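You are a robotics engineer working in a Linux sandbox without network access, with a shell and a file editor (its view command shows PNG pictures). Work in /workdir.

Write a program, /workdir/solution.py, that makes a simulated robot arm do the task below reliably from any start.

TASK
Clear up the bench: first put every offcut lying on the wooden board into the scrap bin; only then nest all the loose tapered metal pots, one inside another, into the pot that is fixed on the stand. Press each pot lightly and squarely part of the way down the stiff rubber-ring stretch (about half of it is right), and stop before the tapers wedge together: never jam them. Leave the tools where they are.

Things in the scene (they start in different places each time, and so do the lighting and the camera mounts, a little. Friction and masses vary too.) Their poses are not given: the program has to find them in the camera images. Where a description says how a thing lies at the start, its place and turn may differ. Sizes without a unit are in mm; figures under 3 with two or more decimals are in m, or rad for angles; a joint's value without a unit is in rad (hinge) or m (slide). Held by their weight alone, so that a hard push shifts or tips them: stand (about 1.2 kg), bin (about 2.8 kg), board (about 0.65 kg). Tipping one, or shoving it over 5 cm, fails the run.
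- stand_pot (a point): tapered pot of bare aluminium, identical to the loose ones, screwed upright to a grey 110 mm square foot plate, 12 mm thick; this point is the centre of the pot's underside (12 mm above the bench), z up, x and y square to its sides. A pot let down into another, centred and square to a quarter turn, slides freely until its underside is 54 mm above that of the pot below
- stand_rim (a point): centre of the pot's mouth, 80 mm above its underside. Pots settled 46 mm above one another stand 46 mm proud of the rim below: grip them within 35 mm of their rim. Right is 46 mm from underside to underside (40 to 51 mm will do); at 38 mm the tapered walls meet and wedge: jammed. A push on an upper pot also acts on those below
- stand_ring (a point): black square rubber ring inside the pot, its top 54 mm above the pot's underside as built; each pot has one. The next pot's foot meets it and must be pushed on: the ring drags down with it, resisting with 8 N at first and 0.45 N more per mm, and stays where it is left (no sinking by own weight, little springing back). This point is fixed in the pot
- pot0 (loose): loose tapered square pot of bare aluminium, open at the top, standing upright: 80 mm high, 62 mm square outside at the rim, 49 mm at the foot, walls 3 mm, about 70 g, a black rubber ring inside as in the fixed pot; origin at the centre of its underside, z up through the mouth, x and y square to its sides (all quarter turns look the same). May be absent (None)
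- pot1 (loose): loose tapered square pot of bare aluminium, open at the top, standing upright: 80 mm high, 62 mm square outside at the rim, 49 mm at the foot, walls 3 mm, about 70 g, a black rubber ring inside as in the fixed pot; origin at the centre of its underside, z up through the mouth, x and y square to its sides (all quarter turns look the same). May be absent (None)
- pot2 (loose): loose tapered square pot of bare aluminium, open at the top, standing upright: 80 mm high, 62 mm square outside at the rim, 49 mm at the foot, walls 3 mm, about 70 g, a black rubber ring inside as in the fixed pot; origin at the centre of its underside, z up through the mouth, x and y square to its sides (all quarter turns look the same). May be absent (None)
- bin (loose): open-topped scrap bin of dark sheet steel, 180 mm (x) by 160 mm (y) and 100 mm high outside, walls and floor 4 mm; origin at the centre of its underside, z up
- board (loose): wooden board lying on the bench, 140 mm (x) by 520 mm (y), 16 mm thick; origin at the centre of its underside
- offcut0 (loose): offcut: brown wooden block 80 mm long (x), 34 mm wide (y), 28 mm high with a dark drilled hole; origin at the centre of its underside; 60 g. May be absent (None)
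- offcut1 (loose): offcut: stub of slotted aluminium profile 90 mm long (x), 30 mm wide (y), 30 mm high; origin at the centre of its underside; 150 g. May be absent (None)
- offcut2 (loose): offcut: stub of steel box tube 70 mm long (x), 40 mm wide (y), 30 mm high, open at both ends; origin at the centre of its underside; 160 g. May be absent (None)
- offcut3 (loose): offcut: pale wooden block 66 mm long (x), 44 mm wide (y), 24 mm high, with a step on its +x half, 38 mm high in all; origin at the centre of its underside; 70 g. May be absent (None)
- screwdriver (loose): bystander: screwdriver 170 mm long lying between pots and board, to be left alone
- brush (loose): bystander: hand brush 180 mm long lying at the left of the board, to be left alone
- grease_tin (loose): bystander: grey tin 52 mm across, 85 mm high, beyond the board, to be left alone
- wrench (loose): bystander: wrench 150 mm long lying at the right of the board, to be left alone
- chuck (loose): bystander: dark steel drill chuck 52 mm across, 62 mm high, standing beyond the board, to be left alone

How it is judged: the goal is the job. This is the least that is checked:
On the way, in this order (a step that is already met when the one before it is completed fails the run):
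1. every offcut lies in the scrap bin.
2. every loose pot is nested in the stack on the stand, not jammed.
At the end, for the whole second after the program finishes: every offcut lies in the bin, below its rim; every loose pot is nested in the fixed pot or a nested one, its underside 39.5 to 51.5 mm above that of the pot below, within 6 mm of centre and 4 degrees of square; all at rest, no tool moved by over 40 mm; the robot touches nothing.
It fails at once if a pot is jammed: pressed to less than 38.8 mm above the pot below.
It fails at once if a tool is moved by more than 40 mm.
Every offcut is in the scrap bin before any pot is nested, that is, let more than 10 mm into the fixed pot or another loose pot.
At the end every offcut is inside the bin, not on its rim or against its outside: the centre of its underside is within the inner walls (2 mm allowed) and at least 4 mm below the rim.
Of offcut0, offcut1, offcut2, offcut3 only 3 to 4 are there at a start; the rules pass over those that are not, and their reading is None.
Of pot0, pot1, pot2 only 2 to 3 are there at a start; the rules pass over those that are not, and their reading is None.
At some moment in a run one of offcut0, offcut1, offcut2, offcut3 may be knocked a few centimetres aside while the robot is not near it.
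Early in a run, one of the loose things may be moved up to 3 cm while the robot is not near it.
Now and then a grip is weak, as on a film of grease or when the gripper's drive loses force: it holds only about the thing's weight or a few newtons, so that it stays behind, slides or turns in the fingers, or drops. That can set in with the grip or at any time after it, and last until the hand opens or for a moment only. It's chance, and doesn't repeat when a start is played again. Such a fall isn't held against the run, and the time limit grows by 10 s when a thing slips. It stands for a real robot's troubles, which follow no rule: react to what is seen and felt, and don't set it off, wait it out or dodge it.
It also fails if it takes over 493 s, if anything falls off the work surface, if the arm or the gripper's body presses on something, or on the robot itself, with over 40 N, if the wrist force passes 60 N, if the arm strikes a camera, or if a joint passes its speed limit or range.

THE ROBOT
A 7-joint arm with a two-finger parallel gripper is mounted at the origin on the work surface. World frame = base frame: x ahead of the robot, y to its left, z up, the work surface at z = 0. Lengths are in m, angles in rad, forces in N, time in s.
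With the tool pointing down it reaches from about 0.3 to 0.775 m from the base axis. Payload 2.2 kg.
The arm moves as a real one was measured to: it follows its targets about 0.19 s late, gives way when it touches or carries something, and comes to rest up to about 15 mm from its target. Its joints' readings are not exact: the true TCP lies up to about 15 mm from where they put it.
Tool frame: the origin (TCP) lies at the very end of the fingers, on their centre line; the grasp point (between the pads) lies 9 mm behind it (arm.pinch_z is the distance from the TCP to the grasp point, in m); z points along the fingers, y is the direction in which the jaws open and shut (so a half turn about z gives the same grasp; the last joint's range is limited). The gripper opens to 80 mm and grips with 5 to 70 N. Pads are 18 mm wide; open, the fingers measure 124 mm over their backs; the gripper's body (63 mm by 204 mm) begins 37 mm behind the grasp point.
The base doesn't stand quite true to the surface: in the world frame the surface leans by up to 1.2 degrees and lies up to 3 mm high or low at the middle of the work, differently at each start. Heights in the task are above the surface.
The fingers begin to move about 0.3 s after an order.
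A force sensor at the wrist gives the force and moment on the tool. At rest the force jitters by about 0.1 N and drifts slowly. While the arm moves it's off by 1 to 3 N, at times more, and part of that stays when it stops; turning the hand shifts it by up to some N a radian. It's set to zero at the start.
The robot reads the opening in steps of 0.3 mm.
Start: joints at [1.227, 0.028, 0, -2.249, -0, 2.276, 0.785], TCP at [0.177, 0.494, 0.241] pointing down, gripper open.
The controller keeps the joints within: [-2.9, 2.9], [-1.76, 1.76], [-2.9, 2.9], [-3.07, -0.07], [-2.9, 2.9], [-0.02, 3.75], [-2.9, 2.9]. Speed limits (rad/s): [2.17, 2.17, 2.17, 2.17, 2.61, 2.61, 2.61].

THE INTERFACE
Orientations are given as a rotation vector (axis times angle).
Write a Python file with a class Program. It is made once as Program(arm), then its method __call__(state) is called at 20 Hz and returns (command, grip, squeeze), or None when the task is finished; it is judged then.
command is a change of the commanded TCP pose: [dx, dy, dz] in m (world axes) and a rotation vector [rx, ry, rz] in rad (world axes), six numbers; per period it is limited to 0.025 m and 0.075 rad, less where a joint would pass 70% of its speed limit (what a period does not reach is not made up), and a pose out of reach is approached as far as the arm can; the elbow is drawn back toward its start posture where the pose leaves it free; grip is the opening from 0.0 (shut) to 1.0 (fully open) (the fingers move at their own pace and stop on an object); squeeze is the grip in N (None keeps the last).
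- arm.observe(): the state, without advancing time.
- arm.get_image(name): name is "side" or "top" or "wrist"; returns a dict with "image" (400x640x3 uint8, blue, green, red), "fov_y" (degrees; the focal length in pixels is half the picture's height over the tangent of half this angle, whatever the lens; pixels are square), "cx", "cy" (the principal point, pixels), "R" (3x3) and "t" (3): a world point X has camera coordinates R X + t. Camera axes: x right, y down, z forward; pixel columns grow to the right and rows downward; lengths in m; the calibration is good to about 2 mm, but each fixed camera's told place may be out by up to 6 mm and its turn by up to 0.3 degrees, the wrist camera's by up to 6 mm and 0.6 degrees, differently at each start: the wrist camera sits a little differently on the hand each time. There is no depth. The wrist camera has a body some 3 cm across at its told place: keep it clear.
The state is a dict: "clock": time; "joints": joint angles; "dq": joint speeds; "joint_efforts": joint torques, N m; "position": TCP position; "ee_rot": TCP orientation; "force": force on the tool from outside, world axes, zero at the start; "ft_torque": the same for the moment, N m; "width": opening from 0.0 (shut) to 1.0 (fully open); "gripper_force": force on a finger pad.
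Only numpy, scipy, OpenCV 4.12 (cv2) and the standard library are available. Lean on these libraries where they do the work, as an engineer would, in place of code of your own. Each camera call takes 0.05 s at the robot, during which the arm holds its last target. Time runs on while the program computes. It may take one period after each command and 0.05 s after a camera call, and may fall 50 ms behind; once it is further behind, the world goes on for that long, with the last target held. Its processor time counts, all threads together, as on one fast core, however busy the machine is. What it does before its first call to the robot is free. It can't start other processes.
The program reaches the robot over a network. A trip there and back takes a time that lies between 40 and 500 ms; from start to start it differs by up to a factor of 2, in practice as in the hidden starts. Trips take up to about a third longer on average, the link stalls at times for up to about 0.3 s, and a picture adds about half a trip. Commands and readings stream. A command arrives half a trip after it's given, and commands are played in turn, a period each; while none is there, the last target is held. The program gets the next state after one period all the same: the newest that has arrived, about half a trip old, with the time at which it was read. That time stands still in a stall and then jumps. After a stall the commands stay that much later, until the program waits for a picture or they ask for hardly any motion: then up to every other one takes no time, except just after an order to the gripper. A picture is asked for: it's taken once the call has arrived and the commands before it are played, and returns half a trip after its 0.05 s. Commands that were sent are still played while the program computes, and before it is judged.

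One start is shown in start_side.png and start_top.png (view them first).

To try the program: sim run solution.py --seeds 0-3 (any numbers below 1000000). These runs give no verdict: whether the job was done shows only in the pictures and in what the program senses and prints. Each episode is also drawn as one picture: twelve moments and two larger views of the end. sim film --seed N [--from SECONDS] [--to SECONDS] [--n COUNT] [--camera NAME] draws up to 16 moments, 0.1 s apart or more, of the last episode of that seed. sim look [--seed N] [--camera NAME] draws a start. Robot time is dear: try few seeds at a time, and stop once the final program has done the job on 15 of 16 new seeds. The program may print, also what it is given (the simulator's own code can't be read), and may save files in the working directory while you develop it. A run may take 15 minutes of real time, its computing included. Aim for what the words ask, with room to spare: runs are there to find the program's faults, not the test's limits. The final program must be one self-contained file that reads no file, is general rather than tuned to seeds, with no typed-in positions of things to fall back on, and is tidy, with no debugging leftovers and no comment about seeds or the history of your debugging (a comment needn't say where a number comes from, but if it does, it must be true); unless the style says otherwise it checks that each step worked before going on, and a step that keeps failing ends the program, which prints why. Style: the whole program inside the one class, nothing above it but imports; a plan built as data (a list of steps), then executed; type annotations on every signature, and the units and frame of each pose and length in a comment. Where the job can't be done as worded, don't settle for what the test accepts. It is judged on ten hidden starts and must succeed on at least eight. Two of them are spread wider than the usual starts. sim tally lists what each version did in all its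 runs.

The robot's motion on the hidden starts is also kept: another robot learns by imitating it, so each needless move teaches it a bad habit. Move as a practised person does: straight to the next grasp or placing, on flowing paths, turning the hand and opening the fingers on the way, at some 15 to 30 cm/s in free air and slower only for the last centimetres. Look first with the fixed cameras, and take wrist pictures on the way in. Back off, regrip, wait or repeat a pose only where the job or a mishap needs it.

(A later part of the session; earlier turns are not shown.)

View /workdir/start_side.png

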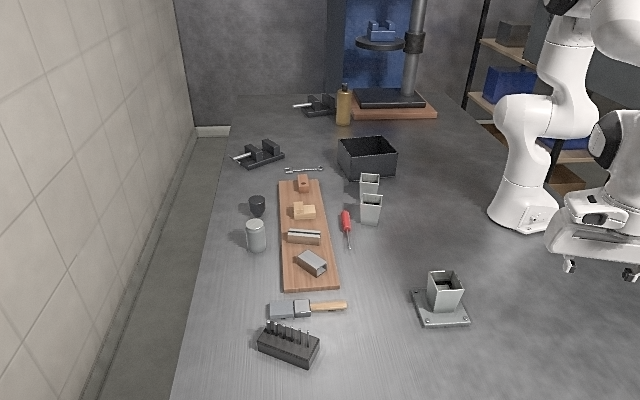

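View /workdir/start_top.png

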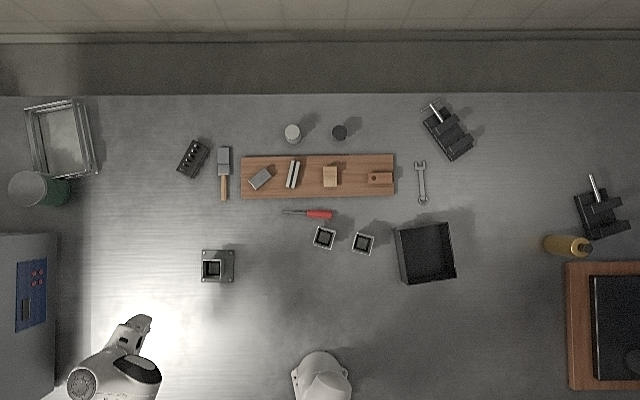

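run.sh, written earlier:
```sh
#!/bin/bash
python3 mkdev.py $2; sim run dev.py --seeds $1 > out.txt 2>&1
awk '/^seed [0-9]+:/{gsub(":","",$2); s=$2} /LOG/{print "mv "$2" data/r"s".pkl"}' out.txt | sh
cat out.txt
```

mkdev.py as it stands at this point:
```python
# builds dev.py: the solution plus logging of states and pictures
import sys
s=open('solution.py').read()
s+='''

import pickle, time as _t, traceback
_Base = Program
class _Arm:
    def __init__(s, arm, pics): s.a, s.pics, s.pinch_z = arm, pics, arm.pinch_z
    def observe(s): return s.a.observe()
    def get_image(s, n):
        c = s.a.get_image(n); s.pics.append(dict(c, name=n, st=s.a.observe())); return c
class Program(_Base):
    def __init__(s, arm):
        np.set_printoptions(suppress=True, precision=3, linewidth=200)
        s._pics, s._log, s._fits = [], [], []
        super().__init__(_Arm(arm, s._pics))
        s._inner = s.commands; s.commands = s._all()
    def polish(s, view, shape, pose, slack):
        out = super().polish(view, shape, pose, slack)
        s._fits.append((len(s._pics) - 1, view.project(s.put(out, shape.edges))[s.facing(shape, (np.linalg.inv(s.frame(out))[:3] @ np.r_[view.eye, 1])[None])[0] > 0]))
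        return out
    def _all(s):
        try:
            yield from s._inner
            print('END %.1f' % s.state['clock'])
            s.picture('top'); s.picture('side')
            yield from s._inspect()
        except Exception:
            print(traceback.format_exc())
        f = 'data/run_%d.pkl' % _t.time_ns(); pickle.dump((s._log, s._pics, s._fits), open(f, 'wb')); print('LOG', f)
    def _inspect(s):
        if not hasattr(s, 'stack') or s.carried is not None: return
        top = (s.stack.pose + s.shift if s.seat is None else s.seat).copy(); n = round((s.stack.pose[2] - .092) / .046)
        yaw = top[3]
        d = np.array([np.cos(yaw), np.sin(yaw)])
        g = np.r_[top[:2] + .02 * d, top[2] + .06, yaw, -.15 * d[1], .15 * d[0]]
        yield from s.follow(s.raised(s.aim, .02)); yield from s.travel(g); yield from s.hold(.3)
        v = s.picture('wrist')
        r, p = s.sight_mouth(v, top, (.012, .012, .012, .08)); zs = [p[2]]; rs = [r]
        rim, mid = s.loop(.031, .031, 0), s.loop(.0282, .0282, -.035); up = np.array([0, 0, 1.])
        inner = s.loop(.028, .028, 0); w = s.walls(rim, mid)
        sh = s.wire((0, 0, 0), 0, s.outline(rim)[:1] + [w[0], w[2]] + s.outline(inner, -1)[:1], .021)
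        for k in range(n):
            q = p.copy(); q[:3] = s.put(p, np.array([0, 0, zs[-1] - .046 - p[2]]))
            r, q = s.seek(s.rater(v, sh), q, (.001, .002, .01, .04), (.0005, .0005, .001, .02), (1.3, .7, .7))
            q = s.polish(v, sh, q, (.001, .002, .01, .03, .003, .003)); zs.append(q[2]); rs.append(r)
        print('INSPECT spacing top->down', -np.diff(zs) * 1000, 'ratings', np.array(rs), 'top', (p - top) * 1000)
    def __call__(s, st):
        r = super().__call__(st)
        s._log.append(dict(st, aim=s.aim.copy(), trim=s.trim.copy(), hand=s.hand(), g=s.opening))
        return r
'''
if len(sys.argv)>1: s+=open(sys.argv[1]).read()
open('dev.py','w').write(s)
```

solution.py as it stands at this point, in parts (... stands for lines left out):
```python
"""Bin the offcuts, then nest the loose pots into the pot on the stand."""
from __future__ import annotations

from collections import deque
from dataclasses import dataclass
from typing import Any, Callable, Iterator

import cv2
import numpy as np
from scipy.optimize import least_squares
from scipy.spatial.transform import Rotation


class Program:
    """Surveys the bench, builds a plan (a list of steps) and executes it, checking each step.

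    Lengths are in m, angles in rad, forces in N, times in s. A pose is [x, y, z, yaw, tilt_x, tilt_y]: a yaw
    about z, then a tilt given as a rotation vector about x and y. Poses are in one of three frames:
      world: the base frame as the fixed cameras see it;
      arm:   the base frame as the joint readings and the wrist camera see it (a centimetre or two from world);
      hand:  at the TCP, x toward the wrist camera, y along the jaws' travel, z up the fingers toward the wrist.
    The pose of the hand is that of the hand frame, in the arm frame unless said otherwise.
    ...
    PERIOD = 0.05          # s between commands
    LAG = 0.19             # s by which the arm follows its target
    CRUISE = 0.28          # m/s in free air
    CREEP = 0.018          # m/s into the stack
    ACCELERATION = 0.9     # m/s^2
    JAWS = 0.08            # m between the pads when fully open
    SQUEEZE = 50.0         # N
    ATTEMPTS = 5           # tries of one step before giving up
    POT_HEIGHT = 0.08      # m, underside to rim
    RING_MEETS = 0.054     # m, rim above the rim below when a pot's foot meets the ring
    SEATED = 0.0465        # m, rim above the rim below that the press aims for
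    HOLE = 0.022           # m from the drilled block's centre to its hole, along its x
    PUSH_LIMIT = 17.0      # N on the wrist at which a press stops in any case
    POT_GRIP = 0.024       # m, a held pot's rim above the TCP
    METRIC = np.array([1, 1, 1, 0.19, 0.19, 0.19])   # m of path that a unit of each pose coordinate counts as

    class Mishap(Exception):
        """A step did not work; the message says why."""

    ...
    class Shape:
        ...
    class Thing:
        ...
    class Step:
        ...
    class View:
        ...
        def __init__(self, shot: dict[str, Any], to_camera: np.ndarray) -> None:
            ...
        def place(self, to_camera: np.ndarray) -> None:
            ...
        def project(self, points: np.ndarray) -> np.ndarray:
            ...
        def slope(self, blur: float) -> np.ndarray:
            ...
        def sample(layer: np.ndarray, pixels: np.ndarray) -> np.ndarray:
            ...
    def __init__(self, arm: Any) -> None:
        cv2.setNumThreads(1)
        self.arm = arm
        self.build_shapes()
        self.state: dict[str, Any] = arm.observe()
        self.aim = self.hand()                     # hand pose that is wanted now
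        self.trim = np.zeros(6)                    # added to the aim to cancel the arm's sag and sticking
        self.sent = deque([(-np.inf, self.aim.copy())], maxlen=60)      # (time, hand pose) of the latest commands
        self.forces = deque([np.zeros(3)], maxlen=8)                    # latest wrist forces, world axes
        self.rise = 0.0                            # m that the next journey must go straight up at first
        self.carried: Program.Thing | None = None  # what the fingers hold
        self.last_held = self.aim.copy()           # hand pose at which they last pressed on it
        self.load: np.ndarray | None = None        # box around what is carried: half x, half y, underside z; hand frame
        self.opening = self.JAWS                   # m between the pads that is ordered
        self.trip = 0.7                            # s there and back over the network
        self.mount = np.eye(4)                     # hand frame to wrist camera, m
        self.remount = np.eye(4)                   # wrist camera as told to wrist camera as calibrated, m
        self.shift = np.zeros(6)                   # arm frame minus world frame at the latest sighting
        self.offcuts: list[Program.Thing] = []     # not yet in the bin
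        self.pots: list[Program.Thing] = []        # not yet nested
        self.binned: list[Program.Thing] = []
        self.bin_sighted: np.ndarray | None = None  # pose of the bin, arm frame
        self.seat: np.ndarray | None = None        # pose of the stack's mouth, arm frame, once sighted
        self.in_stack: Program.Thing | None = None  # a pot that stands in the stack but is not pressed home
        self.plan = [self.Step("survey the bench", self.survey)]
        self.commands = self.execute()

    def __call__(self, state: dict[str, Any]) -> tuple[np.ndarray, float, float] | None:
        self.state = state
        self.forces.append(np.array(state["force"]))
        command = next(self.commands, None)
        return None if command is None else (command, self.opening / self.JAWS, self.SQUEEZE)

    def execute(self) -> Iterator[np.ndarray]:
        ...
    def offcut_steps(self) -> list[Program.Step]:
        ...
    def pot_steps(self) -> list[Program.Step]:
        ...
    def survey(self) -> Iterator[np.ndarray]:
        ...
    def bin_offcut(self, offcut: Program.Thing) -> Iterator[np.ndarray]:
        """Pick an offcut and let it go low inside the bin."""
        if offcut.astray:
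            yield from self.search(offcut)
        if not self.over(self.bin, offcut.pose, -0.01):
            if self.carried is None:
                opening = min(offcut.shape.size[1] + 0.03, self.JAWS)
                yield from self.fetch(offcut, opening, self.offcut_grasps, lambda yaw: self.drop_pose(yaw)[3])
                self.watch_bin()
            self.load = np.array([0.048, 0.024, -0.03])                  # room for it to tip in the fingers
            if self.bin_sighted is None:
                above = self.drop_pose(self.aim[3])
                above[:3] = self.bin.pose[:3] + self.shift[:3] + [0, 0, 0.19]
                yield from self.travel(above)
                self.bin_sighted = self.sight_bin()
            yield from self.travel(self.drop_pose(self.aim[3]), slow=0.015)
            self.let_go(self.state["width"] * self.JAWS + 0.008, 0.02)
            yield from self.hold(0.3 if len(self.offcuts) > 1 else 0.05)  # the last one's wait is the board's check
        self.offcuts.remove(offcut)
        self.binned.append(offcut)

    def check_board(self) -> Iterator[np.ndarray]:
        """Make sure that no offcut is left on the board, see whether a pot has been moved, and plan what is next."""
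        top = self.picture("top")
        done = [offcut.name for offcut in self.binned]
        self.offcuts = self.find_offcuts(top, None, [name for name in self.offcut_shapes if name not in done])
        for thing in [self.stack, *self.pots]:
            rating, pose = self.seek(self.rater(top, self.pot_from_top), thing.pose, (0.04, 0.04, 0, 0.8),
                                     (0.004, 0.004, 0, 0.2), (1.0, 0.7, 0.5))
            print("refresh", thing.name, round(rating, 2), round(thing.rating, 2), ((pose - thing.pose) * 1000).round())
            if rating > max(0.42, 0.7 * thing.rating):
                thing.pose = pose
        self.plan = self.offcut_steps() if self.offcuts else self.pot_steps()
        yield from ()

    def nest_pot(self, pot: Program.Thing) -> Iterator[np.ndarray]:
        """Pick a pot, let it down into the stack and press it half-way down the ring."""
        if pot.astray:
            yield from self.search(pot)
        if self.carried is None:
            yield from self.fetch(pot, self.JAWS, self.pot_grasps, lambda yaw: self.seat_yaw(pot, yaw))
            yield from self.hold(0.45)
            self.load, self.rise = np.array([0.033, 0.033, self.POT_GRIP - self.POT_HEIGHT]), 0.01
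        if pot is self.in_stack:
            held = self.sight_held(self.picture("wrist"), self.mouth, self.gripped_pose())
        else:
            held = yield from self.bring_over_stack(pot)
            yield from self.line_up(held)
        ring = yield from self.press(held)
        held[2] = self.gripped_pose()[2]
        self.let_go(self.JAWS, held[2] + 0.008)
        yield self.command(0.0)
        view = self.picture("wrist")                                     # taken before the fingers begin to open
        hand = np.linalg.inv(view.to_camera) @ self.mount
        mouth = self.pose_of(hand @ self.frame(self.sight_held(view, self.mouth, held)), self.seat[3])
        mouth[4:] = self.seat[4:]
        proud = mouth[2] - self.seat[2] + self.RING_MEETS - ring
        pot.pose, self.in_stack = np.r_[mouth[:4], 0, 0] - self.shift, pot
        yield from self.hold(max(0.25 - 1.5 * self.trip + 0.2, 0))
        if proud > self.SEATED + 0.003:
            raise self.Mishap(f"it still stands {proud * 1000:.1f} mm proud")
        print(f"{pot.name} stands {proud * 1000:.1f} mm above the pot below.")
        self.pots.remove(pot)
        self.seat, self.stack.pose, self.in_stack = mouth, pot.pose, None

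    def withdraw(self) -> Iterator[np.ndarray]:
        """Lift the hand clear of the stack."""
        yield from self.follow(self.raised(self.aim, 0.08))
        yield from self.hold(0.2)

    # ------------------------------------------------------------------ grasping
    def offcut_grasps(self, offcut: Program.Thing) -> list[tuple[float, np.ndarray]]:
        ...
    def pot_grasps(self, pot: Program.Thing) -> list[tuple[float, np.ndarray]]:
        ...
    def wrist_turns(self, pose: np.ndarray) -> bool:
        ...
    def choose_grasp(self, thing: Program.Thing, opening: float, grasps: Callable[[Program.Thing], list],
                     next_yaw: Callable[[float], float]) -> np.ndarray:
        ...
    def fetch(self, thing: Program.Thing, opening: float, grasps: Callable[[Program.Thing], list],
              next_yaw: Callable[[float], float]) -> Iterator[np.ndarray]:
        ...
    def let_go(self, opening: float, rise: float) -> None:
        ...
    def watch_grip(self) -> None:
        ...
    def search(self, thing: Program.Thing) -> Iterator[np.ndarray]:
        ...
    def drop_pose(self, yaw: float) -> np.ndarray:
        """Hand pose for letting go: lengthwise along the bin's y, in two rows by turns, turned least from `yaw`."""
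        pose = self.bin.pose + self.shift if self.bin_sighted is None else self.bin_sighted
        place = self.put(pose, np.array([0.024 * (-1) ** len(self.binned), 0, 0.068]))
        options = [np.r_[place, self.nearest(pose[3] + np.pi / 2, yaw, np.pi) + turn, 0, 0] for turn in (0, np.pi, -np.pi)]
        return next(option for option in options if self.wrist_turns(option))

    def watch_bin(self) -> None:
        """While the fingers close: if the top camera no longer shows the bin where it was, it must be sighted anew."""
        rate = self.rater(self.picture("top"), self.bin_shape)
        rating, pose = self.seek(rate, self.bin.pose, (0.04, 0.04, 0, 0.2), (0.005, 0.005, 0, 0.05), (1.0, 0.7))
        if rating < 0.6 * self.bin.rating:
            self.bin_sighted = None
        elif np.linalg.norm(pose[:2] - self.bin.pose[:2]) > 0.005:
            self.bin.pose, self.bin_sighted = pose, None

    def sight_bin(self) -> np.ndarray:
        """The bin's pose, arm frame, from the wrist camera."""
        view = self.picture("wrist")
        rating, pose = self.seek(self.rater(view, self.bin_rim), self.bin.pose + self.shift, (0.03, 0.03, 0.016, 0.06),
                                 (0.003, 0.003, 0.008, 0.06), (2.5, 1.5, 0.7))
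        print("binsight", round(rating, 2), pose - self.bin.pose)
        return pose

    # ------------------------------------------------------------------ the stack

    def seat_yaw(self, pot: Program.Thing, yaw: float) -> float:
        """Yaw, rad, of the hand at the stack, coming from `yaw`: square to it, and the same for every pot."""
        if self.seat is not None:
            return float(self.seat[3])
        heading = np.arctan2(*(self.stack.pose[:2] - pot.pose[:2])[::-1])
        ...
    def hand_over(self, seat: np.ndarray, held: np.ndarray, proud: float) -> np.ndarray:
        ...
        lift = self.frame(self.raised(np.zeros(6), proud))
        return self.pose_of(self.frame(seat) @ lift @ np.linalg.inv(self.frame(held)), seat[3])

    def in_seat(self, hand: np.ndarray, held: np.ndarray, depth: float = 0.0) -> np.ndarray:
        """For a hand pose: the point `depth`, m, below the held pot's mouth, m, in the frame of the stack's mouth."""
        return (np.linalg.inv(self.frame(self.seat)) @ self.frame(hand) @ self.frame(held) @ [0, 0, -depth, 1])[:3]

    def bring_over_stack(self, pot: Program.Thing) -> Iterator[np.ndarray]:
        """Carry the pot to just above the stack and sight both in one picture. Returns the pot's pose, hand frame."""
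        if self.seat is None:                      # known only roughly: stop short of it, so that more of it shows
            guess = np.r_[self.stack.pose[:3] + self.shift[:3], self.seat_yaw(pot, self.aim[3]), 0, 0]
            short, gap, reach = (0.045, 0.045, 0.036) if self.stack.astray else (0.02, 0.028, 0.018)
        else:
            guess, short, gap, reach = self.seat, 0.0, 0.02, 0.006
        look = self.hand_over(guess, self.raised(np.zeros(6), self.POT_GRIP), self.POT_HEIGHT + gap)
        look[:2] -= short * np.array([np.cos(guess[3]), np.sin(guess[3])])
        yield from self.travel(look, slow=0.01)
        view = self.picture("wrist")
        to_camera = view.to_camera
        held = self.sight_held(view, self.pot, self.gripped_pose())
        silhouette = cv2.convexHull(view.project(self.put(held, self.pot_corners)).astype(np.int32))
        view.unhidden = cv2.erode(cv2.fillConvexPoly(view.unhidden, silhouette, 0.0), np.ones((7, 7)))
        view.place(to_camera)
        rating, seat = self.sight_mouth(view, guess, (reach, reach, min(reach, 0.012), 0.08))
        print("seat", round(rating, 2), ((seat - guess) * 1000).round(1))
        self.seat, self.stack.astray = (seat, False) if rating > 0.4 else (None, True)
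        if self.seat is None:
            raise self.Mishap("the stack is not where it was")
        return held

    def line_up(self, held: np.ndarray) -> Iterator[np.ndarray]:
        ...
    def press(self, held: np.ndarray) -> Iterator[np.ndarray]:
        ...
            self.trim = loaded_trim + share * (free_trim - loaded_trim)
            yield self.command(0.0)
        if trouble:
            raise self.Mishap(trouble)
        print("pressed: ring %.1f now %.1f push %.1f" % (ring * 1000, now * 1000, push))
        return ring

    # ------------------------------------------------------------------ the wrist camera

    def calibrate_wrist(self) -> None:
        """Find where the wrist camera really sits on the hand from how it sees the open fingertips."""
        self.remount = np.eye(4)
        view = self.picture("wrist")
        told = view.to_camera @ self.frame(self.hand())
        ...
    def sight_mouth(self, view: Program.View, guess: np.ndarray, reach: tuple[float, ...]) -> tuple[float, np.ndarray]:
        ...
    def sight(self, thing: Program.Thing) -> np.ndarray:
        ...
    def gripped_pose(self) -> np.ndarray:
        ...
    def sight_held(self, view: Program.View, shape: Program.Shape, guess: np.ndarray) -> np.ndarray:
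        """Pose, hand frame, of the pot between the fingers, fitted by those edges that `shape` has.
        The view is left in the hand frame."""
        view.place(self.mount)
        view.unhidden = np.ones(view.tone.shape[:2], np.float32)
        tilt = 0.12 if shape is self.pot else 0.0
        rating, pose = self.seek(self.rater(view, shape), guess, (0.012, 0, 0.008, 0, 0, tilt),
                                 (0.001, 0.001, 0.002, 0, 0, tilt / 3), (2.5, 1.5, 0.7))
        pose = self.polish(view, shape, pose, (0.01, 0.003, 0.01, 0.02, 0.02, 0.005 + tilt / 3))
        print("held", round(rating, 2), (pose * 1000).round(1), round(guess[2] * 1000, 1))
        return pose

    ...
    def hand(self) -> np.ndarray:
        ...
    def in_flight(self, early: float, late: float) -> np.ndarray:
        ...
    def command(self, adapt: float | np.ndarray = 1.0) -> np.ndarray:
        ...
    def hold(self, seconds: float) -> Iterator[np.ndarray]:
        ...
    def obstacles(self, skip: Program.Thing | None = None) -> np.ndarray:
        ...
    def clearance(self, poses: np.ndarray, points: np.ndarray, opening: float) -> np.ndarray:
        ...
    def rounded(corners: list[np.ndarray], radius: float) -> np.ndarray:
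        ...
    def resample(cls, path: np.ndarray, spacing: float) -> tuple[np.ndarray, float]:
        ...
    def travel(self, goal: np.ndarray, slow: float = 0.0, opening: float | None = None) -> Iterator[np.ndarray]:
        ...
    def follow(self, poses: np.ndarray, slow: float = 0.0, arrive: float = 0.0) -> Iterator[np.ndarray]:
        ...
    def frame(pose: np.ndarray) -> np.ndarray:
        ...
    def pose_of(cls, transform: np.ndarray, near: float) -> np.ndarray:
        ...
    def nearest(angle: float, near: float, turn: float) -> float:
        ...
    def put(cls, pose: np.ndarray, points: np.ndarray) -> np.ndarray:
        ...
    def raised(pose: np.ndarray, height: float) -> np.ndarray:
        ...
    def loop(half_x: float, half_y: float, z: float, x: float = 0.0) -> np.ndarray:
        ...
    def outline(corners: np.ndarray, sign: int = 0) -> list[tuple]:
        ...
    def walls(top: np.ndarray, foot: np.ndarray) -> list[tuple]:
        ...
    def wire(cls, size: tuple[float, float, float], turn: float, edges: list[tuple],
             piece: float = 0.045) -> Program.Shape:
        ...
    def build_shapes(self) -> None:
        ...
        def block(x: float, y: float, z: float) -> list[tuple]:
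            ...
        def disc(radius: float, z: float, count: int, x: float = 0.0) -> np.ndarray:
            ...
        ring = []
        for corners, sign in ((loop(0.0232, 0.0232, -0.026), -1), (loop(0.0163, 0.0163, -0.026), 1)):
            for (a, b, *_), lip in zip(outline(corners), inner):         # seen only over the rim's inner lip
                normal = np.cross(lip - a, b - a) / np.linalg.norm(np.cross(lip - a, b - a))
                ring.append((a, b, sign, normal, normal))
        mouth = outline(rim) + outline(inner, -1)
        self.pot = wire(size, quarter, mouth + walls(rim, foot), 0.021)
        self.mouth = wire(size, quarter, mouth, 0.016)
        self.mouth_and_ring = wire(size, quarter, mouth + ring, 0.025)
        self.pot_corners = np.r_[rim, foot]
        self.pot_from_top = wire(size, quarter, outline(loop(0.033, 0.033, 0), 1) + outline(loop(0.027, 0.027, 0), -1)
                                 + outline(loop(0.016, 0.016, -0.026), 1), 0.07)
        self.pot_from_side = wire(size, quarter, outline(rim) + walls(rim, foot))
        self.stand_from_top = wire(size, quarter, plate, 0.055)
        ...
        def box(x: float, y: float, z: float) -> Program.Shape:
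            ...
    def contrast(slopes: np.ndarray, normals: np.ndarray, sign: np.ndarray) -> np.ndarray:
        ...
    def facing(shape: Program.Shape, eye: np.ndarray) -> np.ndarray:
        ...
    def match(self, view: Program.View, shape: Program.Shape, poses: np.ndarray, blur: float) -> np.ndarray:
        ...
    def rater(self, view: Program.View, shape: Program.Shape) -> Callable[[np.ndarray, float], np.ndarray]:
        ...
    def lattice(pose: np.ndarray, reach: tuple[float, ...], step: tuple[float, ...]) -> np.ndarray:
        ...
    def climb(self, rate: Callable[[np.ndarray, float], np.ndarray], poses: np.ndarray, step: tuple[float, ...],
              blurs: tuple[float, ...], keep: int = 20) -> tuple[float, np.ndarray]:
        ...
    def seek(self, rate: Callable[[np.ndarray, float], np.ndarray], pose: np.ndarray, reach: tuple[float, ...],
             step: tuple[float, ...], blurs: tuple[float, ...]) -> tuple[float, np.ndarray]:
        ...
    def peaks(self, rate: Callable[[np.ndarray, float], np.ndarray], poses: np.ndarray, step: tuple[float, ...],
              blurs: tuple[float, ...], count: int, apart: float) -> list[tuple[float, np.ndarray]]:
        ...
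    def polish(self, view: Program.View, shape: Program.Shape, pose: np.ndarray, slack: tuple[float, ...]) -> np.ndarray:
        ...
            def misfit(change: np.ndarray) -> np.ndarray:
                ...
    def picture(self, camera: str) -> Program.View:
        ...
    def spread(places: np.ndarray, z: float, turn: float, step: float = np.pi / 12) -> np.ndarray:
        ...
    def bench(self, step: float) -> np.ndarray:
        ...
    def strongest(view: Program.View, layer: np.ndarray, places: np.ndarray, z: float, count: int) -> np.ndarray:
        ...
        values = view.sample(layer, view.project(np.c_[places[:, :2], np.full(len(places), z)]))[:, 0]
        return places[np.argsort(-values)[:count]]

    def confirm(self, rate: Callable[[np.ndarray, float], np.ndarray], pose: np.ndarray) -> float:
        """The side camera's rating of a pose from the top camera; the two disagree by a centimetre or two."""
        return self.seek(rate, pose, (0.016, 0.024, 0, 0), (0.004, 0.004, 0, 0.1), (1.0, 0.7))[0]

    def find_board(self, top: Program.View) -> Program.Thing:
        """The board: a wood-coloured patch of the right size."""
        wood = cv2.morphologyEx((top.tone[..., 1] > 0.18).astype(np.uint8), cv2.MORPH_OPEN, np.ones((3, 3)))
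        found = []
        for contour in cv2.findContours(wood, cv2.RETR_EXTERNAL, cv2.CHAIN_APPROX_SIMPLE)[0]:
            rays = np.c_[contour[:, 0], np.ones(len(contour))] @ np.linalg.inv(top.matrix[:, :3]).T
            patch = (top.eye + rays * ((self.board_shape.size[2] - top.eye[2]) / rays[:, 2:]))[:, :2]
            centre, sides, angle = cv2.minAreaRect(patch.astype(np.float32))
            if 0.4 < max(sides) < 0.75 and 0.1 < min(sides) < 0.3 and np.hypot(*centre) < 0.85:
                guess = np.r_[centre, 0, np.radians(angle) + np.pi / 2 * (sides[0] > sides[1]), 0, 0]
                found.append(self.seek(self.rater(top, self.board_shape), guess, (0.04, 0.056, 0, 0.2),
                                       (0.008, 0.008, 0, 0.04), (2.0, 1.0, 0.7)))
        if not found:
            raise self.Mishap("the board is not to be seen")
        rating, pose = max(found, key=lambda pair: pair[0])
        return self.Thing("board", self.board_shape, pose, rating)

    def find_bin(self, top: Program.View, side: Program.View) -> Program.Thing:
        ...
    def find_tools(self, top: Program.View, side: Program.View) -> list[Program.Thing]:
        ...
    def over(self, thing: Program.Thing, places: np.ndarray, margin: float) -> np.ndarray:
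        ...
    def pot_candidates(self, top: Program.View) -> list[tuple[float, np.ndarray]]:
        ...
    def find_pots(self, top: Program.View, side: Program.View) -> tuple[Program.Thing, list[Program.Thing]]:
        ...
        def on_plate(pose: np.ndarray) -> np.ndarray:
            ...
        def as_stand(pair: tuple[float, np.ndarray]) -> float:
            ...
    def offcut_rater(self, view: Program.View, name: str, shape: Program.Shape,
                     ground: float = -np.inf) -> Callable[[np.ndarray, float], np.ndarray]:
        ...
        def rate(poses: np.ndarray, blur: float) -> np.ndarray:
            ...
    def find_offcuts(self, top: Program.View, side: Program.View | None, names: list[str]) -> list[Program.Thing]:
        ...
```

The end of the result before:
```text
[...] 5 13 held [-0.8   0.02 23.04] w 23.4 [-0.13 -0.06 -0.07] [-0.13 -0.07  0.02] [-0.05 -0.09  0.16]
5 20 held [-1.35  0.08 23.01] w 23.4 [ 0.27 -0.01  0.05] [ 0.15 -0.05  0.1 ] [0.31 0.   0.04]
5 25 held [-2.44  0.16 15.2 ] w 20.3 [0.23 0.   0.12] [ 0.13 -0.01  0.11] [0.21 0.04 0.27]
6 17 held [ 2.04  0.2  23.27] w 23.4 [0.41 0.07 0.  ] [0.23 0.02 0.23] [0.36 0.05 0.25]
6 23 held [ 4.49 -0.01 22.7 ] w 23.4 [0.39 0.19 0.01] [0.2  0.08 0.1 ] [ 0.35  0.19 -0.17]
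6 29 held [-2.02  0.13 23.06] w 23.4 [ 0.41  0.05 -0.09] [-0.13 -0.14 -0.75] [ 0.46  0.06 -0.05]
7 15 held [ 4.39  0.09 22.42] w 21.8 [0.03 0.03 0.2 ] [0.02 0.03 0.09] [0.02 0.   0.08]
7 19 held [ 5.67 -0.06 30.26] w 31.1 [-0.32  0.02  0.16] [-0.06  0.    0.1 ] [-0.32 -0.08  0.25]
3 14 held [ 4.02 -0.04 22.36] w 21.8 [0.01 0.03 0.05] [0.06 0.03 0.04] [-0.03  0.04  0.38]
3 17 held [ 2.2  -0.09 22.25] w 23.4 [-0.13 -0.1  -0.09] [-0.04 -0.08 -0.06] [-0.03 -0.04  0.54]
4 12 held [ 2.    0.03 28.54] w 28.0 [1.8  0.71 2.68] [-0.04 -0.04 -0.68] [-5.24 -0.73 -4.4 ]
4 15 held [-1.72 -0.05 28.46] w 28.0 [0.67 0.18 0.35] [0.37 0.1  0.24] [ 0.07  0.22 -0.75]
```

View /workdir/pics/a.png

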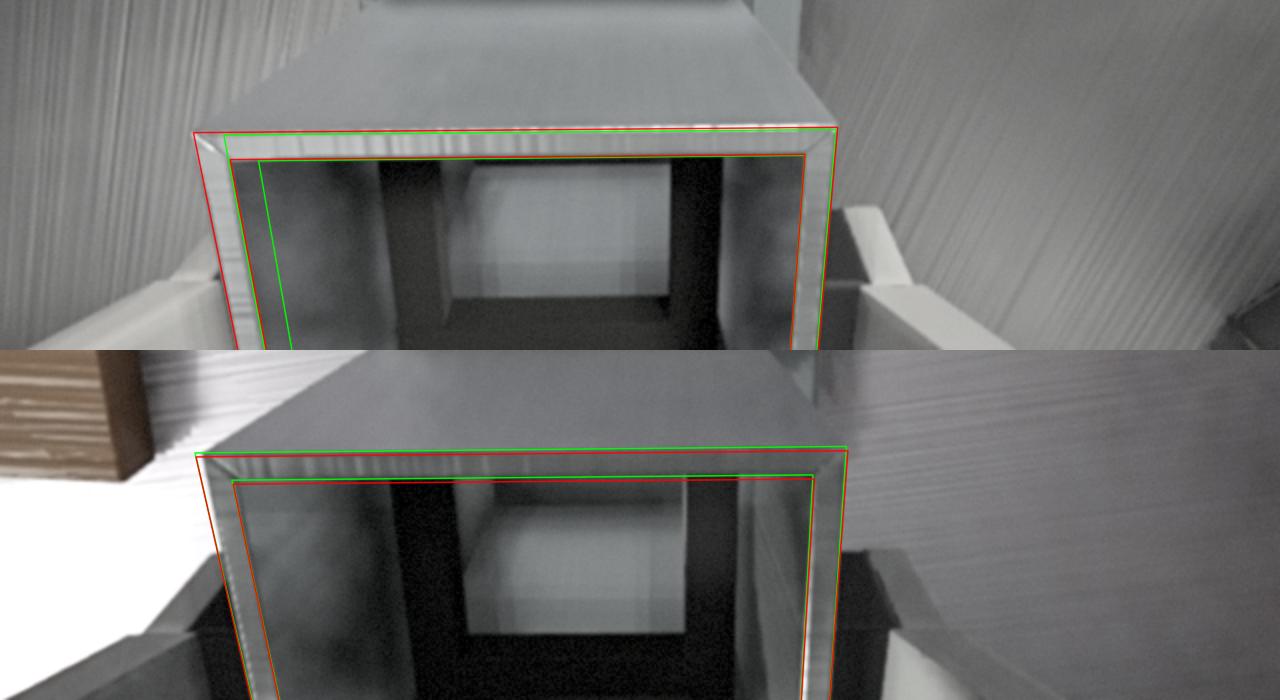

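```bash
cd /workdir && cp solution.py v3.py && cat > ed1.py <<'E'
import re
s=open('solution.py').read()
def rep(a,b,n=1):
    global s
    assert s.count(a)>=1,a
    s=s.replace(a,b)
def between(a,b,new):
    global s
    i=s.index(a);j=s.index(b,i);s=s[:i]+new+s[j:]
rep('"""Bin the offcuts, then nest the loose pots into the pot on the stand."""\n','')
rep('from typing import Any, Callable, Iterator','from typing import Any, Callable, Generator, Iterator')
rep('''    """Surveys the bench, builds a plan (a list of steps) and executes it, checking each step.
''','''    """Bins the offcuts, then nests the loose pots into the pot on the stand.

    It surveys the bench, builds a plan (a list of steps) and executes it, checking each step.
''')
rep('SEATED = 0.0465 ','SEATED = 0.046  ')
rep('''        self.offcuts: list[Program.Thing] = []     # not yet in the bin
''','''        self.board: Program.Thing                  # these four are set by the survey
        self.bin: Program.Thing
        self.stack: Program.Thing                  # the topmost pot on the stand
        self.first_top: Program.View               # the bench as it was at the start
        self.tools: list[Program.Thing] = []
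        self.offcuts: list[Program.Thing] = []     # not yet in the bin
''')
rep('self.watch_bin()','self.look_around()')
between('''        for thing in [self.stack, *self.pots]:
            rating, pose = self.seek(self.rater(top, self.pot_from_top)''','        self.plan = self.offcut_steps() if','''        for thing in [self.stack, *self.pots]:
            self.refresh(thing, self.rater(top, self.pot_from_top))
''')
between('    def nest_pot(','    def withdraw(','''    def nest_pot(self, pot: Program.Thing) -> Iterator[np.ndarray]:
        """Pick a pot, let it down into the stack and press it half-way down the ring."""
        if pot.astray:
            yield from self.search(pot)
        if self.carried is None:
            yield from self.fetch(pot, self.JAWS, self.pot_grasps, lambda yaw: self.seat_yaw(pot, yaw))
            yield from self.hold(0.45)
            self.load, self.rise = np.array([0.033, 0.033, self.POT_GRIP - self.POT_HEIGHT]), 0.01
        if pot is self.in_stack:
            held = self.sight_held(self.picture("wrist"), self.pot_top, self.gripped_pose())
        else:
            held = yield from self.bring_over_stack(pot)
            yield from self.line_up(held)
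        yield from self.press(held)
        mouth = yield from self.release_pot(held)
        pot.pose, self.in_stack = np.r_[mouth[:4], 0, 0] - self.shift, pot
        proud = mouth[2] - self.seat[2]
        if proud > self.SEATED + 0.003:
            raise self.Mishap(f"it still stands {proud * 1000:.1f} mm proud")
        print(f"{pot.name} stands {proud * 1000:.1f} mm above the pot below.")
        self.pots.remove(pot)
        self.seat, self.stack.pose, self.in_stack = mouth, pot.pose, None

''')
between('    def watch_bin(','    # ------------------------------------------------------------------ the stack','''    def look_around(self) -> None:
        """While the fingers close, see whether the bin or a tall tool has been moved; such a bin is sighted anew."""
        top, before = self.picture("top"), self.bin.pose
        for tool in self.tools:
            self.refresh(tool, self.rater(top, tool.shape))
        rating = self.refresh(self.bin, self.rater(top, self.bin_shape))
        if rating < 0.6 * self.bin.rating or np.linalg.norm(self.bin.pose[:2] - before[:2]) > 0.005:
            self.bin_sighted = None

    def sight_bin(self) -> np.ndarray:
        """The bin's pose, arm frame, from the wrist camera."""
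        rate = self.rater(self.picture("wrist"), self.bin_rim)
        return self.seek(rate, self.bin.pose + self.shift, (0.03, 0.03, 0.016, 0.06), (0.003, 0.003, 0.008, 0.06),
                         (2.5, 1.5, 0.7))[1]

''')
between('    def bring_over_stack(','    # ------------------------------------------------------------------ the wrist camera','''    def bring_over_stack(self, pot: Program.Thing) -> Generator[np.ndarray, None, np.ndarray]:
        """Carry the pot to just above the stack and sight it in the fingers; returns its pose, hand frame.
        While the stack's mouth is known only roughly, the hand stops short, so that the same picture shows it too."""
        rough = np.r_[self.stack.pose[:3] + self.shift[:3], self.seat_yaw(pot, self.aim[3]), 0, 0]
        guess, short, gap = (rough, 0.04, 0.04) if self.seat is None else (self.seat, 0.0, 0.02)    # m
        look = self.hand_over(guess, self.raised(np.zeros(6), self.POT_GRIP), self.POT_HEIGHT + gap)
        look[:2] -= short * np.array([np.cos(guess[3]), np.sin(guess[3])])
        yield from self.travel(look, slow=0.01)
        view = self.picture("wrist")
        to_camera = view.to_camera
        held = self.sight_held(view, self.pot, self.gripped_pose())
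        if self.seat is not None:
            return held
        silhouette = cv2.convexHull(view.project(self.put(held, self.pot_corners)).astype(np.int32))
        view.unhidden = cv2.erode(cv2.fillConvexPoly(view.unhidden, silhouette, 0.0), np.ones((7, 7)))
        view.place(to_camera)
        for reach in ((0.021, 0.021, 0.012, 0.08), (0.045, 0.045, 0.006, 0.4)):
            rating, seat = self.sight_mouth(view, guess, reach)
            if rating > 0.44:
                self.stack.pose = np.r_[seat[:4], 0, 0] - self.shift
                if np.linalg.norm((seat - guess)[:2]) > 0.025:
                    raise self.Mishap("the stack has been moved")
                self.seat = seat
                return held
        self.stack.pose = self.stack.pose - 0.4 * np.r_[guess[:2] - look[:2], 0, 0, 0, 0]     # it may be hidden
        raise self.Mishap("the stack is not to be seen")

    def line_up(self, held: np.ndarray) -> Iterator[np.ndarray]:
        """Bring the foot of the held pot (hand frame) to just above the stack's mouth, and dip it in as soon as
        it is centred and, at its present drift, will still be so when the arm answers."""
        gate = self.hand_over(self.seat, held, self.POT_HEIGHT + 0.005)
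        yield from self.follow(self.rounded([self.aim, self.raised(gate, 0.012), gate], 0.02), slow=0.008)
        feet: deque[np.ndarray] = deque(maxlen=5)                        # m, frame of the stack's mouth
        for _ in range(round(8 / self.PERIOD)):
            feet.append(self.in_seat(self.hand(), held, self.POT_HEIGHT))
            ahead = feet[-1] + (feet[-1] - feet[0]) * (self.trip + self.LAG) / (4 * self.PERIOD)
            if len(feet) == 5 and feet[-1][2] < 0.01 and np.abs([feet[-1][:2], ahead[:2]]).max() < 0.0018:
                yield from self.follow(self.hand_over(self.seat, held, self.POT_HEIGHT - 0.002), arrive=self.CREEP)
                return
            yield self.command(np.array([0.7, 0.7, 0, 0.7, 0.7, 0.7]))
        self.seat = None
        raise self.Mishap("the arm does not settle over the stack")

    def press(self, held: np.ndarray) -> Iterator[np.ndarray]:
        """Push the held pot (hand frame) down the stack until it is seated, giving way to sideways forces. Then
        ease off, as the arm would spring forward on letting go. Feeling the ring corrects the height of the mouth."""
        tare, free_trim, felt = np.mean(self.forces, 0), self.trim, self.in_stack is not None
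        ordered = self.in_seat(self.aim, held)[2]                        # this and `proud`: m above the stack's mouth
        while True:
            proud = self.in_seat(self.hand(), held)[2]
            force = np.mean(list(self.forces)[-3:], 0) - tare
            if force[2] > 4 and not felt and -0.0025 < proud - self.RING_MEETS < 0.005:
                error, proud, felt = proud - self.RING_MEETS, self.RING_MEETS, True
                self.seat, ordered = self.raised(self.seat, error), ordered - error
            goal = max(self.SEATED, self.gripped_pose()[2] + 0.003)      # the fingertips must clear the rim below
            caught = force[2] > 3 and proud > self.RING_MEETS + 0.008
            if caught or proud < goal + 0.0012 or force[2] > self.PUSH_LIMIT or ordered < 0:
                break
            if ordered > self.RING_MEETS - 0.016:
                ordered -= self.PERIOD * self.CREEP * (1.0 if proud > self.POT_HEIGHT - 0.005 else 1.4)
            else:
                ordered -= self.PERIOD * np.clip(2.5 * (proud - goal - 0.001), 0.005, 0.012)
            self.aim = self.hand_over(self.seat, held, ordered)
            free = np.linalg.norm(force) < 2
            if free:
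                free_trim = self.trim
            else:
                self.trim = self.trim + self.PERIOD * self.YIELD * np.r_[force[:2], 0, 0, 0, 0]
            yield self.command(0.7 * np.array([free, free, 0, 1, 1, 1]))
        loaded_trim = self.trim
        for share in np.arange(1, 7) / 6:
            self.aim = self.hand_over(self.seat, held, ordered + share * (proud - 0.002 - ordered))
            self.trim = loaded_trim + share * (free_trim - loaded_trim)
            yield self.command(0.0)
        slipped = self.gripped_pose()[2] > held[2] + 0.004
        if caught or not (felt or slipped):
            yield from self.follow(self.hand_over(self.seat, held, self.POT_HEIGHT + 0.015))
            self.seat = None
            raise self.Mishap("its foot caught on the way in" if caught else "the ring was not felt where it should be")

    def release_pot(self, held: np.ndarray) -> Generator[np.ndarray, None, np.ndarray]:
        """Let go of the pot, last seen at `held` (hand frame); returns the pose of its mouth, arm frame."""
        guess = np.r_[held[:2], self.gripped_pose()[2], held[3:]]
        self.let_go(self.JAWS, guess[2] + 0.008)
        yield self.command(0.0)
        view = self.picture("wrist")                                     # taken before the fingers begin to open
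        hand = np.linalg.inv(view.to_camera) @ self.mount
        mouth = self.pose_of(hand @ self.frame(self.sight_held(view, self.pot_top, guess)), self.seat[3])
        yield from self.hold(0.3 - self.trip)
        return np.r_[mouth[:4], self.seat[4:]]

''')
rep('''    PUSH_LIMIT =''','''    YIELD = 0.0012         # m/s that a press gives way sideways per N
    PUSH_LIMIT =''')
rep('''        self.mouth = wire(size''','''        self.pot_top = wire(size, quarter, mouth + walls(rim, rim + 0.44 * (foot - rim))[::2], 0.016)
        self.mouth = wire(size''')
rep('''    def find_board(''','''    def refresh(self, thing: Program.Thing, rate: Callable[[np.ndarray, float], np.ndarray]) -> float:
        """Rate a thing in a new top picture, and update its pose if that shows it about as well as the first did."""
        rating, pose = self.seek(rate, thing.pose, (0.036, 0.036, 0, min(thing.shape.turn, 0.4)), (0.004, 0.004, 0, 0.1),
                                 (1.0, 0.7, 0.5))
        if rating > 0.85 * thing.rating:
            thing.pose = pose
        return rating

    def find_board(''')
s=re.sub(r'\n *print\("(sight|held|  cand)".*','',s)
rep('''        rating, pose = self.seek(self.rater(view, shape), guess, (0.012, 0, 0.008, 0, 0, tilt),
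                                 (0.001, 0.001, 0.002, 0, 0, tilt / 3), (2.5, 1.5, 0.7))
        pose = self.polish(view, shape, pose, (0.01, 0.003, 0.01, 0.02, 0.02, 0.005 + tilt / 3))
        return pose
''','''        pose = self.seek(self.rater(view, shape), guess, (0.012, 0, 0.008, 0, 0, tilt),
                         (0.001, 0.001, 0.002, 0, 0, tilt / 3), (2.5, 1.5, 0.7))[1]
        return self.polish(view, shape, pose, (0.01, 0.003, 0.01, 0.02, 0.02, 0.005 + tilt / 3))
''')
open('solution.py','w').write(s)
E
python3 ed1.py && python3 - <<'E'
s=open('mkdev.py').read()
i=s.index('    def _inspect');j=s.index('    def __call__')
s=s[:i]+'''    def _say(s, *a): print('    [%.1f]' % s.state['clock'], *a)
    def sight_held(s, view, shape, guess):
        o = super().sight_held(view, shape, guess); s._say('held', (o * 1e3).round(1), 'w %.1f' % (guess[2] * 1e3), 'r %.2f' % s.match(view, shape, o[None], .7)[0]); return o
    def sight_mouth(s, view, guess, reach):
        r, o = super().sight_mouth(view, guess, reach); s._say('mouth %.2f' % r, ((o - guess) * 1e3).round(1)); return r, o
    def sight(s, thing):
        g = thing.pose + s.shift; o = super().sight(thing)
        if thing not in s.pots: s._say('sight', thing.name, ((o - g) * 1e3).round(1))
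        return o
    def refresh(s, thing, rate):
        b = thing.pose; r = super().refresh(thing, rate)
        if np.linalg.norm((thing.pose - b)[:2]) > .004: s._say('moved', thing.name, round(r, 2), round(thing.rating, 2), ((thing.pose - b) * 1e3).round())
        return r
    def line_up(s, held):
        t = s.state['clock']; yield from super().line_up(held)
        s._say('gate after %.1f' % (s.state['clock'] - t), (s.in_seat(s.hand(), held, .08) * 1e3).round(1))
    def press(s, held):
        tare = np.mean(s.forces, 0); seat = s.seat.copy(); rows = []; rad = seat[:2] / np.linalg.norm(seat[:2])
        try:
            for c in super().press(held):
                f = np.mean(list(s.forces)[-3:], 0) - tare; m = (np.linalg.inv(s.frame(seat)) @ s.frame(s.hand()) @ s.frame(held) @ [0, 0, -.08, 1])[:3] * 1e3
                rows.append(np.r_[m + [0, 0, 80], f[:2] @ rad, f[1] * rad[0] - f[0] * rad[1], f[2]]); yield c
        finally:
            r = np.array(rows); k = np.argmax(r[:, 2] < 79.5)
            s._say('press %.1fs entry' % (len(r) * .05), r[k, :2].round(1), 'ring %+.1f' % (np.nan if s.seat is None else (s.seat[2] - seat[2]) * 1e3), 'end', r[-7, :3].round(1), 'F rad,tan,z', r[-7, 3:].round(1), 'peak', r[np.argmax(r[:, 5]), 3:].round(1))
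'''+s[j:]
s=s.replace("            yield from s._inspect()\n","")
s=s.replace("g=s.opening))","g=s.opening, trip=s.trip))")
open('mkdev.py','w').write(s)
E
sed -i 's/^cat out.txt/cat out.txt | grep -v -e LOG -e drawn -e printed/' run.sh; ./run.sh 40-43; export OMP_NUM_THREADS=1; python3 gauge.py 40 41 42 43
```

```text
seed 40: ran (83.85 s, 1.48 s of it while the program computed)
  peaks (forces smoothed over 0.04 s; joint_speed as a share of its limit): {'wrist_N': 13.17, 'joint_speed': 0.45}
    Found 3 loose pots and the drilled block, tube, stepped block.
      2.3 s  done: survey the bench
        [5.8] sight drilled block [19.2 -4.3  2.9 -2.4 -9.2 -8.8]
     12.9 s  done: bin the drilled block
        [16.4] sight tube [ -2.5   1.3   6.5  15.2   8.  -21.6]
     22.2 s  done: bin the tube
        [25.1] sight stepped block [ -6.3  -5.4  -0.6  40.1 -53.7  36.3]
     29.9 s  done: bin the stepped block
     30.6 s  done: check that the board is clear
        [33.8] mouth 0.58 [  2.2   7.4  -3.2 -14.3  -3.3  -1.6]
        [38.1] held [ 5.  -0.  23.8 -7.9  6.6 15.9] w 24.9 r 0.51
        [38.1] mouth 0.71 [  5.9   4.2  -3.7 -69.3  -1.3  -4.1]
        [40.7] gate after 2.6 [-0.7 -1.1  4.8]
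        [44.6] press 4.0s entry [-2.5 -0.7] ring +2.6 end [ 0.9  1.5 49.8] F rad,tan,z [-3.7  0.8 11.7] peak [-3.5  0.9 12.9]
        [45.4] held [ 5.1  0.  23.7 -6.2  4.  28.2] w 24.9 r 0.59
    pot 2 stands 45.7 mm above the pot below.
     45.4 s  done: nest pot 2
        [48.6] mouth 0.57 [  0.7  -1.6   1.4 -37.5   3.9  -7.1]
        [53.5] held [ 5.4  0.  23.6 -1.7 -4.  18.2] w 24.9 r 0.59
        [56.7] gate after 3.2 [ 1.3 -1.5  4.1]
        [60.9] press 4.2s entry [ 0.3 -0.6] ring +0.2 end [-0.3 -1.2 47.7] F rad,tan,z [-1.5 -0.4 11.2] peak [-1.6 -0.2 11.7]
        [61.7] held [ 5.5  0.  23.6  0.9 -3.7 32.4] w 24.9 r 0.57
    pot 1 stands 45.8 mm above the pot below.
     61.7 s  done: nest pot 1
        [65.6] mouth 0.64 [ -4.8  -2.1   0.1 -53.7 -12.8  -0.5]
        [71.1] held [ 3.5  0.  23.6 -1.5  1.  34.4] w 24.9 r 0.55
        [74.9] gate after 3.9 [ 1.3 -0.6  3.4]
        [79.2] press 4.3s entry [-0.1 -0.3] ring -0.1 end [ 0.2 -0.7 47.4] F rad,tan,z [-1.1  0.2 11.2] peak [-1.3  0.1 11.8]
        [80.0] held [ 3.6  0.  23.4 -0.8  4.2 42.9] w 24.9 r 0.56
    pot 3 stands 45.0 mm above the pot below.
     80.0 s  done: nest pot 3
     80.8 s  done: withdraw
    END 80.8
seed 41: ran (62.7 s, 1.32 s of it while the program computed)
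  peaks (forces smoothed over 0.04 s; joint_speed as a share of its limit): {'wrist_N': 12.29, 'joint_speed': 0.33}
    Found 2 loose pots and the drilled block, profile, tube, stepped block.
      1.6 s  done: survey the bench
        [4.2] sight tube [ 11.7  -9.3   3.8  -3.8 -28.5   2.5]
      9.3 s  done: bin the tube
        [11.7] sight stepped block [  0.   -1.3   0.8   5.7 -37.1  -1. ]
     16.3 s  done: bin the stepped block
        [19.0] sight profile [ -1.8  -3.5   0.4  -9.5 -89.6 -10.4]
     23.8 s  done: bin the profile
        [27.2] sight drilled block [-5.1  1.8  4.8  0.4 -8.2 22.4]
     32.5 s  done: bin the drilled block
        [33.0] moved stack 0.76 0.74 [26.  1.  0. 25.  0.  0.]
     33.0 s  done: check that the board is clear
        [35.5] mouth 0.55 [  5.    3.7  -5.1  -2.6 -27.   -5.1]
        [39.7] held [ 1.5  0.1 22.9  2.9  0.1 33.8] w 23.4 r 0.47
        [39.7] mouth 0.62 [ -7.   -4.2   6.6 -15.9 -10.1  -2. ]
        [42.3] gate after 2.6 [-0.1 -1.4  1.7]
        [46.0] press 3.7s entry [ 1.  -1.3] ring +1.3 end [ 1.8 -1.6 48.5] F rad,tan,z [-2.9  1.  11.9] peak [-2.9  1.  12.3]
        [46.6] held [ 1.5  0.1 22.9 -1.7  8.9 34. ] w 23.4 r 0.48
    pot 1 stands 46.6 mm above the pot below.
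     46.6 s  done: nest pot 1
        [49.6] mouth 0.60 [  0.7   2.2  -2.2  18.4  -9.7 -19.7]
        [54.2] held [ 2.6  0.1 21.7  0.6  9.2 30.3] w 21.8 r 0.53
        [55.4] gate after 1.2 [-0.3  0.1  4.6]
        [58.9] press 3.5s entry [1.6 0.9] ring -0.0 end [-2.  -0.5 47.3] F rad,tan,z [-2.4 -0.2 10.4] peak [-2.1 -0.  11. ]
        [59.4] held [ 2.6  0.  21.9 -5.3 20.5 35. ] w 21.8 r 0.51
    pot 2 stands 46.3 mm above the pot below.
     59.4 s  done: nest pot 2
     60.2 s  done: withdraw
    END 60.2
seed 42: ran (92.67 s, 1.69 s of it while the program computed)
  peaks (forces smoothed over 0.04 s; joint_speed as a share of its limit): {'wrist_N': 12.19, 'joint_speed': 0.55}
    Found 3 loose pots and the profile, stepped block, drilled block, tube.
      2.0 s  done: survey the bench
        [5.2] sight profile [  3.6  -6.3   7.4  -5.7 -26.4   3.4]
     11.2 s  done: bin the profile
        [14.0] sight stepped block [  0.6   1.5   1.  -16.8  -1.7   0.8]
     19.2 s  done: bin the stepped block
        [22.5] sight drilled block [ -0.1  -0.9  -0.6  10.   -4.9 -21.9]
     27.9 s  done: bin the drilled block
        [31.9] sight tube [ -4.1  -2.6   1.2  27.6 -37.1  12.1]
     37.8 s  done: bin the tube
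     38.6 s  done: check that the board is clear
        [42.3] mouth 0.52 [ 1.8  4.  -4.9  2.7  9.4 10. ]
        [47.7] held [  2.6   0.3  22.8  12.8  -6.1 -17.5] w 23.4 r 0.48
        [47.7] mouth 0.68 [-5.7 -2.8  0.   7.3 -4.6 -1.1]
        [50.6] gate after 2.9 [-1.3  1.5  3.1]
        [54.7] press 4.1s entry [-2.3 -0.2] ring -0.1 end [-0.9  0.7 47.2] F rad,tan,z [-2.1  0.2 11. ] peak [-1.7  0.1 11.6]
        [55.4] held [  2.6   0.3  22.9  15.7 -11.5 -18.7] w 23.4 r 0.47
    pot 2 stands 46.7 mm above the pot below.
     55.4 s  done: nest pot 2
        [58.5] mouth 0.62 [  2.1   1.2   2.8  28.9  -9.  -27.1]
        [63.2] held [  0.3   0.3  22.3   7.4  -3.1 -25.2] w 23.4 r 0.45
        [64.5] gate after 1.3 [-0.5 -0.   4.7]
        [65.8] press 1.4s entry [-2.6  1.7] ring +nan end [-2.3  1.9 78.8] F rad,tan,z [-0.2 -0.1  4. ] peak [-0.2  0.2  5.7]
     65.8 s  nest pot 1: its foot caught on the way in
        [67.1] held [  0.2   0.3  22.2   7.   -1.9 -26.3] w 23.4 r 0.50
        [67.1] mouth 0.58 [ -3.3  -4.4  -3.7 -17.   -5.5  -3.5]
        [69.9] gate after 2.8 [-0.7 -0.7  7.5]
        [73.9] press 4.0s entry [-2.8 -1.5] ring +0.9 end [-0.7 -0.1 48.2] F rad,tan,z [-3.3  0.1 12.2] peak [-3.1  0.  12.7]
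        [74.6] held [  0.3   0.3  22.3  10.1  -6.7 -26.8] w 23.4 r 0.48
    pot 1 stands 46.2 mm above the pot below.
     74.6 s  done: nest pot 1
        [78.2] mouth 0.59 [  2.2   0.1   0.7  21.7 -12.2 -19.3]
        [83.2] held [ -4.5   0.3  21.8   1.3  10.6 -12. ] w 21.8 r 0.53
        [84.5] gate after 1.3 [-0.7  0.2  4.4]
        [88.4] press 3.9s entry [-2.5  2.2] ring +0.0 end [ 2.   0.6 47.4] F rad,tan,z [-1.6 -0.2 10.5] peak [-1.3 -0.4 10.9]
        [89.0] held [ -4.4   0.2  22.1   6.3   1.9 -11.1] w 21.8 r 0.46
    pot 3 stands 46.3 mm above the pot below.
     89.0 s  done: nest pot 3
     89.8 s  done: withdraw
    END 89.8
seed 43: ran (64.41 s, 1.24 s of it while the program computed)
  peaks (forces smoothed over 0.04 s; joint_speed as a share of its limit): {'wrist_N': 12.17, 'joint_speed': 0.45}
    Found 2 loose pots and the drilled block, stepped block, tube.
      2.5 s  done: survey the bench
        [5.7] sight stepped block [ 11.7 -10.2   6.6  -3.8 -20.2 -19.1]
     11.6 s  done: bin the stepped block
        [14.6] sight tube [ -2.9  -5.1   1.2  -2.4 -38.6  -4.1]
     19.6 s  done: bin the tube
        [23.3] sight drilled block [ -4.1  -3.3   0.4  29.1 -45.8  -2.7]
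     28.8 s  done: bin the drilled block
     29.6 s  done: check that the board is clear
        [33.2] mouth 0.52 [  1.4   5.7  -1.5 -26.3  -4.2  -2.9]
        [37.4] held [-3.1  0.1 23.4  0.7 11.3 11.3] w 23.4 r 0.50
        [37.4] mouth 0.70 [-5.8 -1.4  1.7 -2.4 -3.1  2.6]
        [41.3] gate after 3.9 [ 0.4 -1.3  1.5]
        [45.4] press 4.1s entry [1.6 0.3] ring +1.0 end [ 2.1 -2.8 48.4] F rad,tan,z [-2.3  1.3 11.1] peak [-2.2  1.1 12.1]
        [46.3] held [-3.1  0.  23.3  1.5 18.4 13.8] w 23.4 r 0.56
    pot 1 stands 45.4 mm above the pot below.
     46.3 s  done: nest pot 1
        [49.4] mouth 0.58 [  3.5   7.3  -2.7   3.5  -6.3 -16.1]
        [54.1] held [  2.6   0.2  22.4   0.9 -16.7   6. ] w 23.4 r 0.54
        [55.5] gate after 1.4 [ 0.3 -0.1  4.6]
        [59.5] press 4.0s entry [ 2.3 -0.6] ring +0.6 end [-0.6 -0.2 48.2] F rad,tan,z [-3.2  0.4 11.6] peak [-2.7  0.3 12.5]
        [60.4] held [  2.6   0.2  22.5  -0.3 -12.3   3.8] w 23.4 r 0.53
    pot 2 stands 44.9 mm above the pot below.
     60.4 s  done: nest pot 2
     61.2 s  done: withdraw
    END 61.2
4 run
40 top->down [49.  54.8 43.8]
41 top->down [48.8 46.4] [50.  46.2]
42 top->down [47.6 47.4 44. ]
43 top->down [47.6 43.4] [51.4 42.2]
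```

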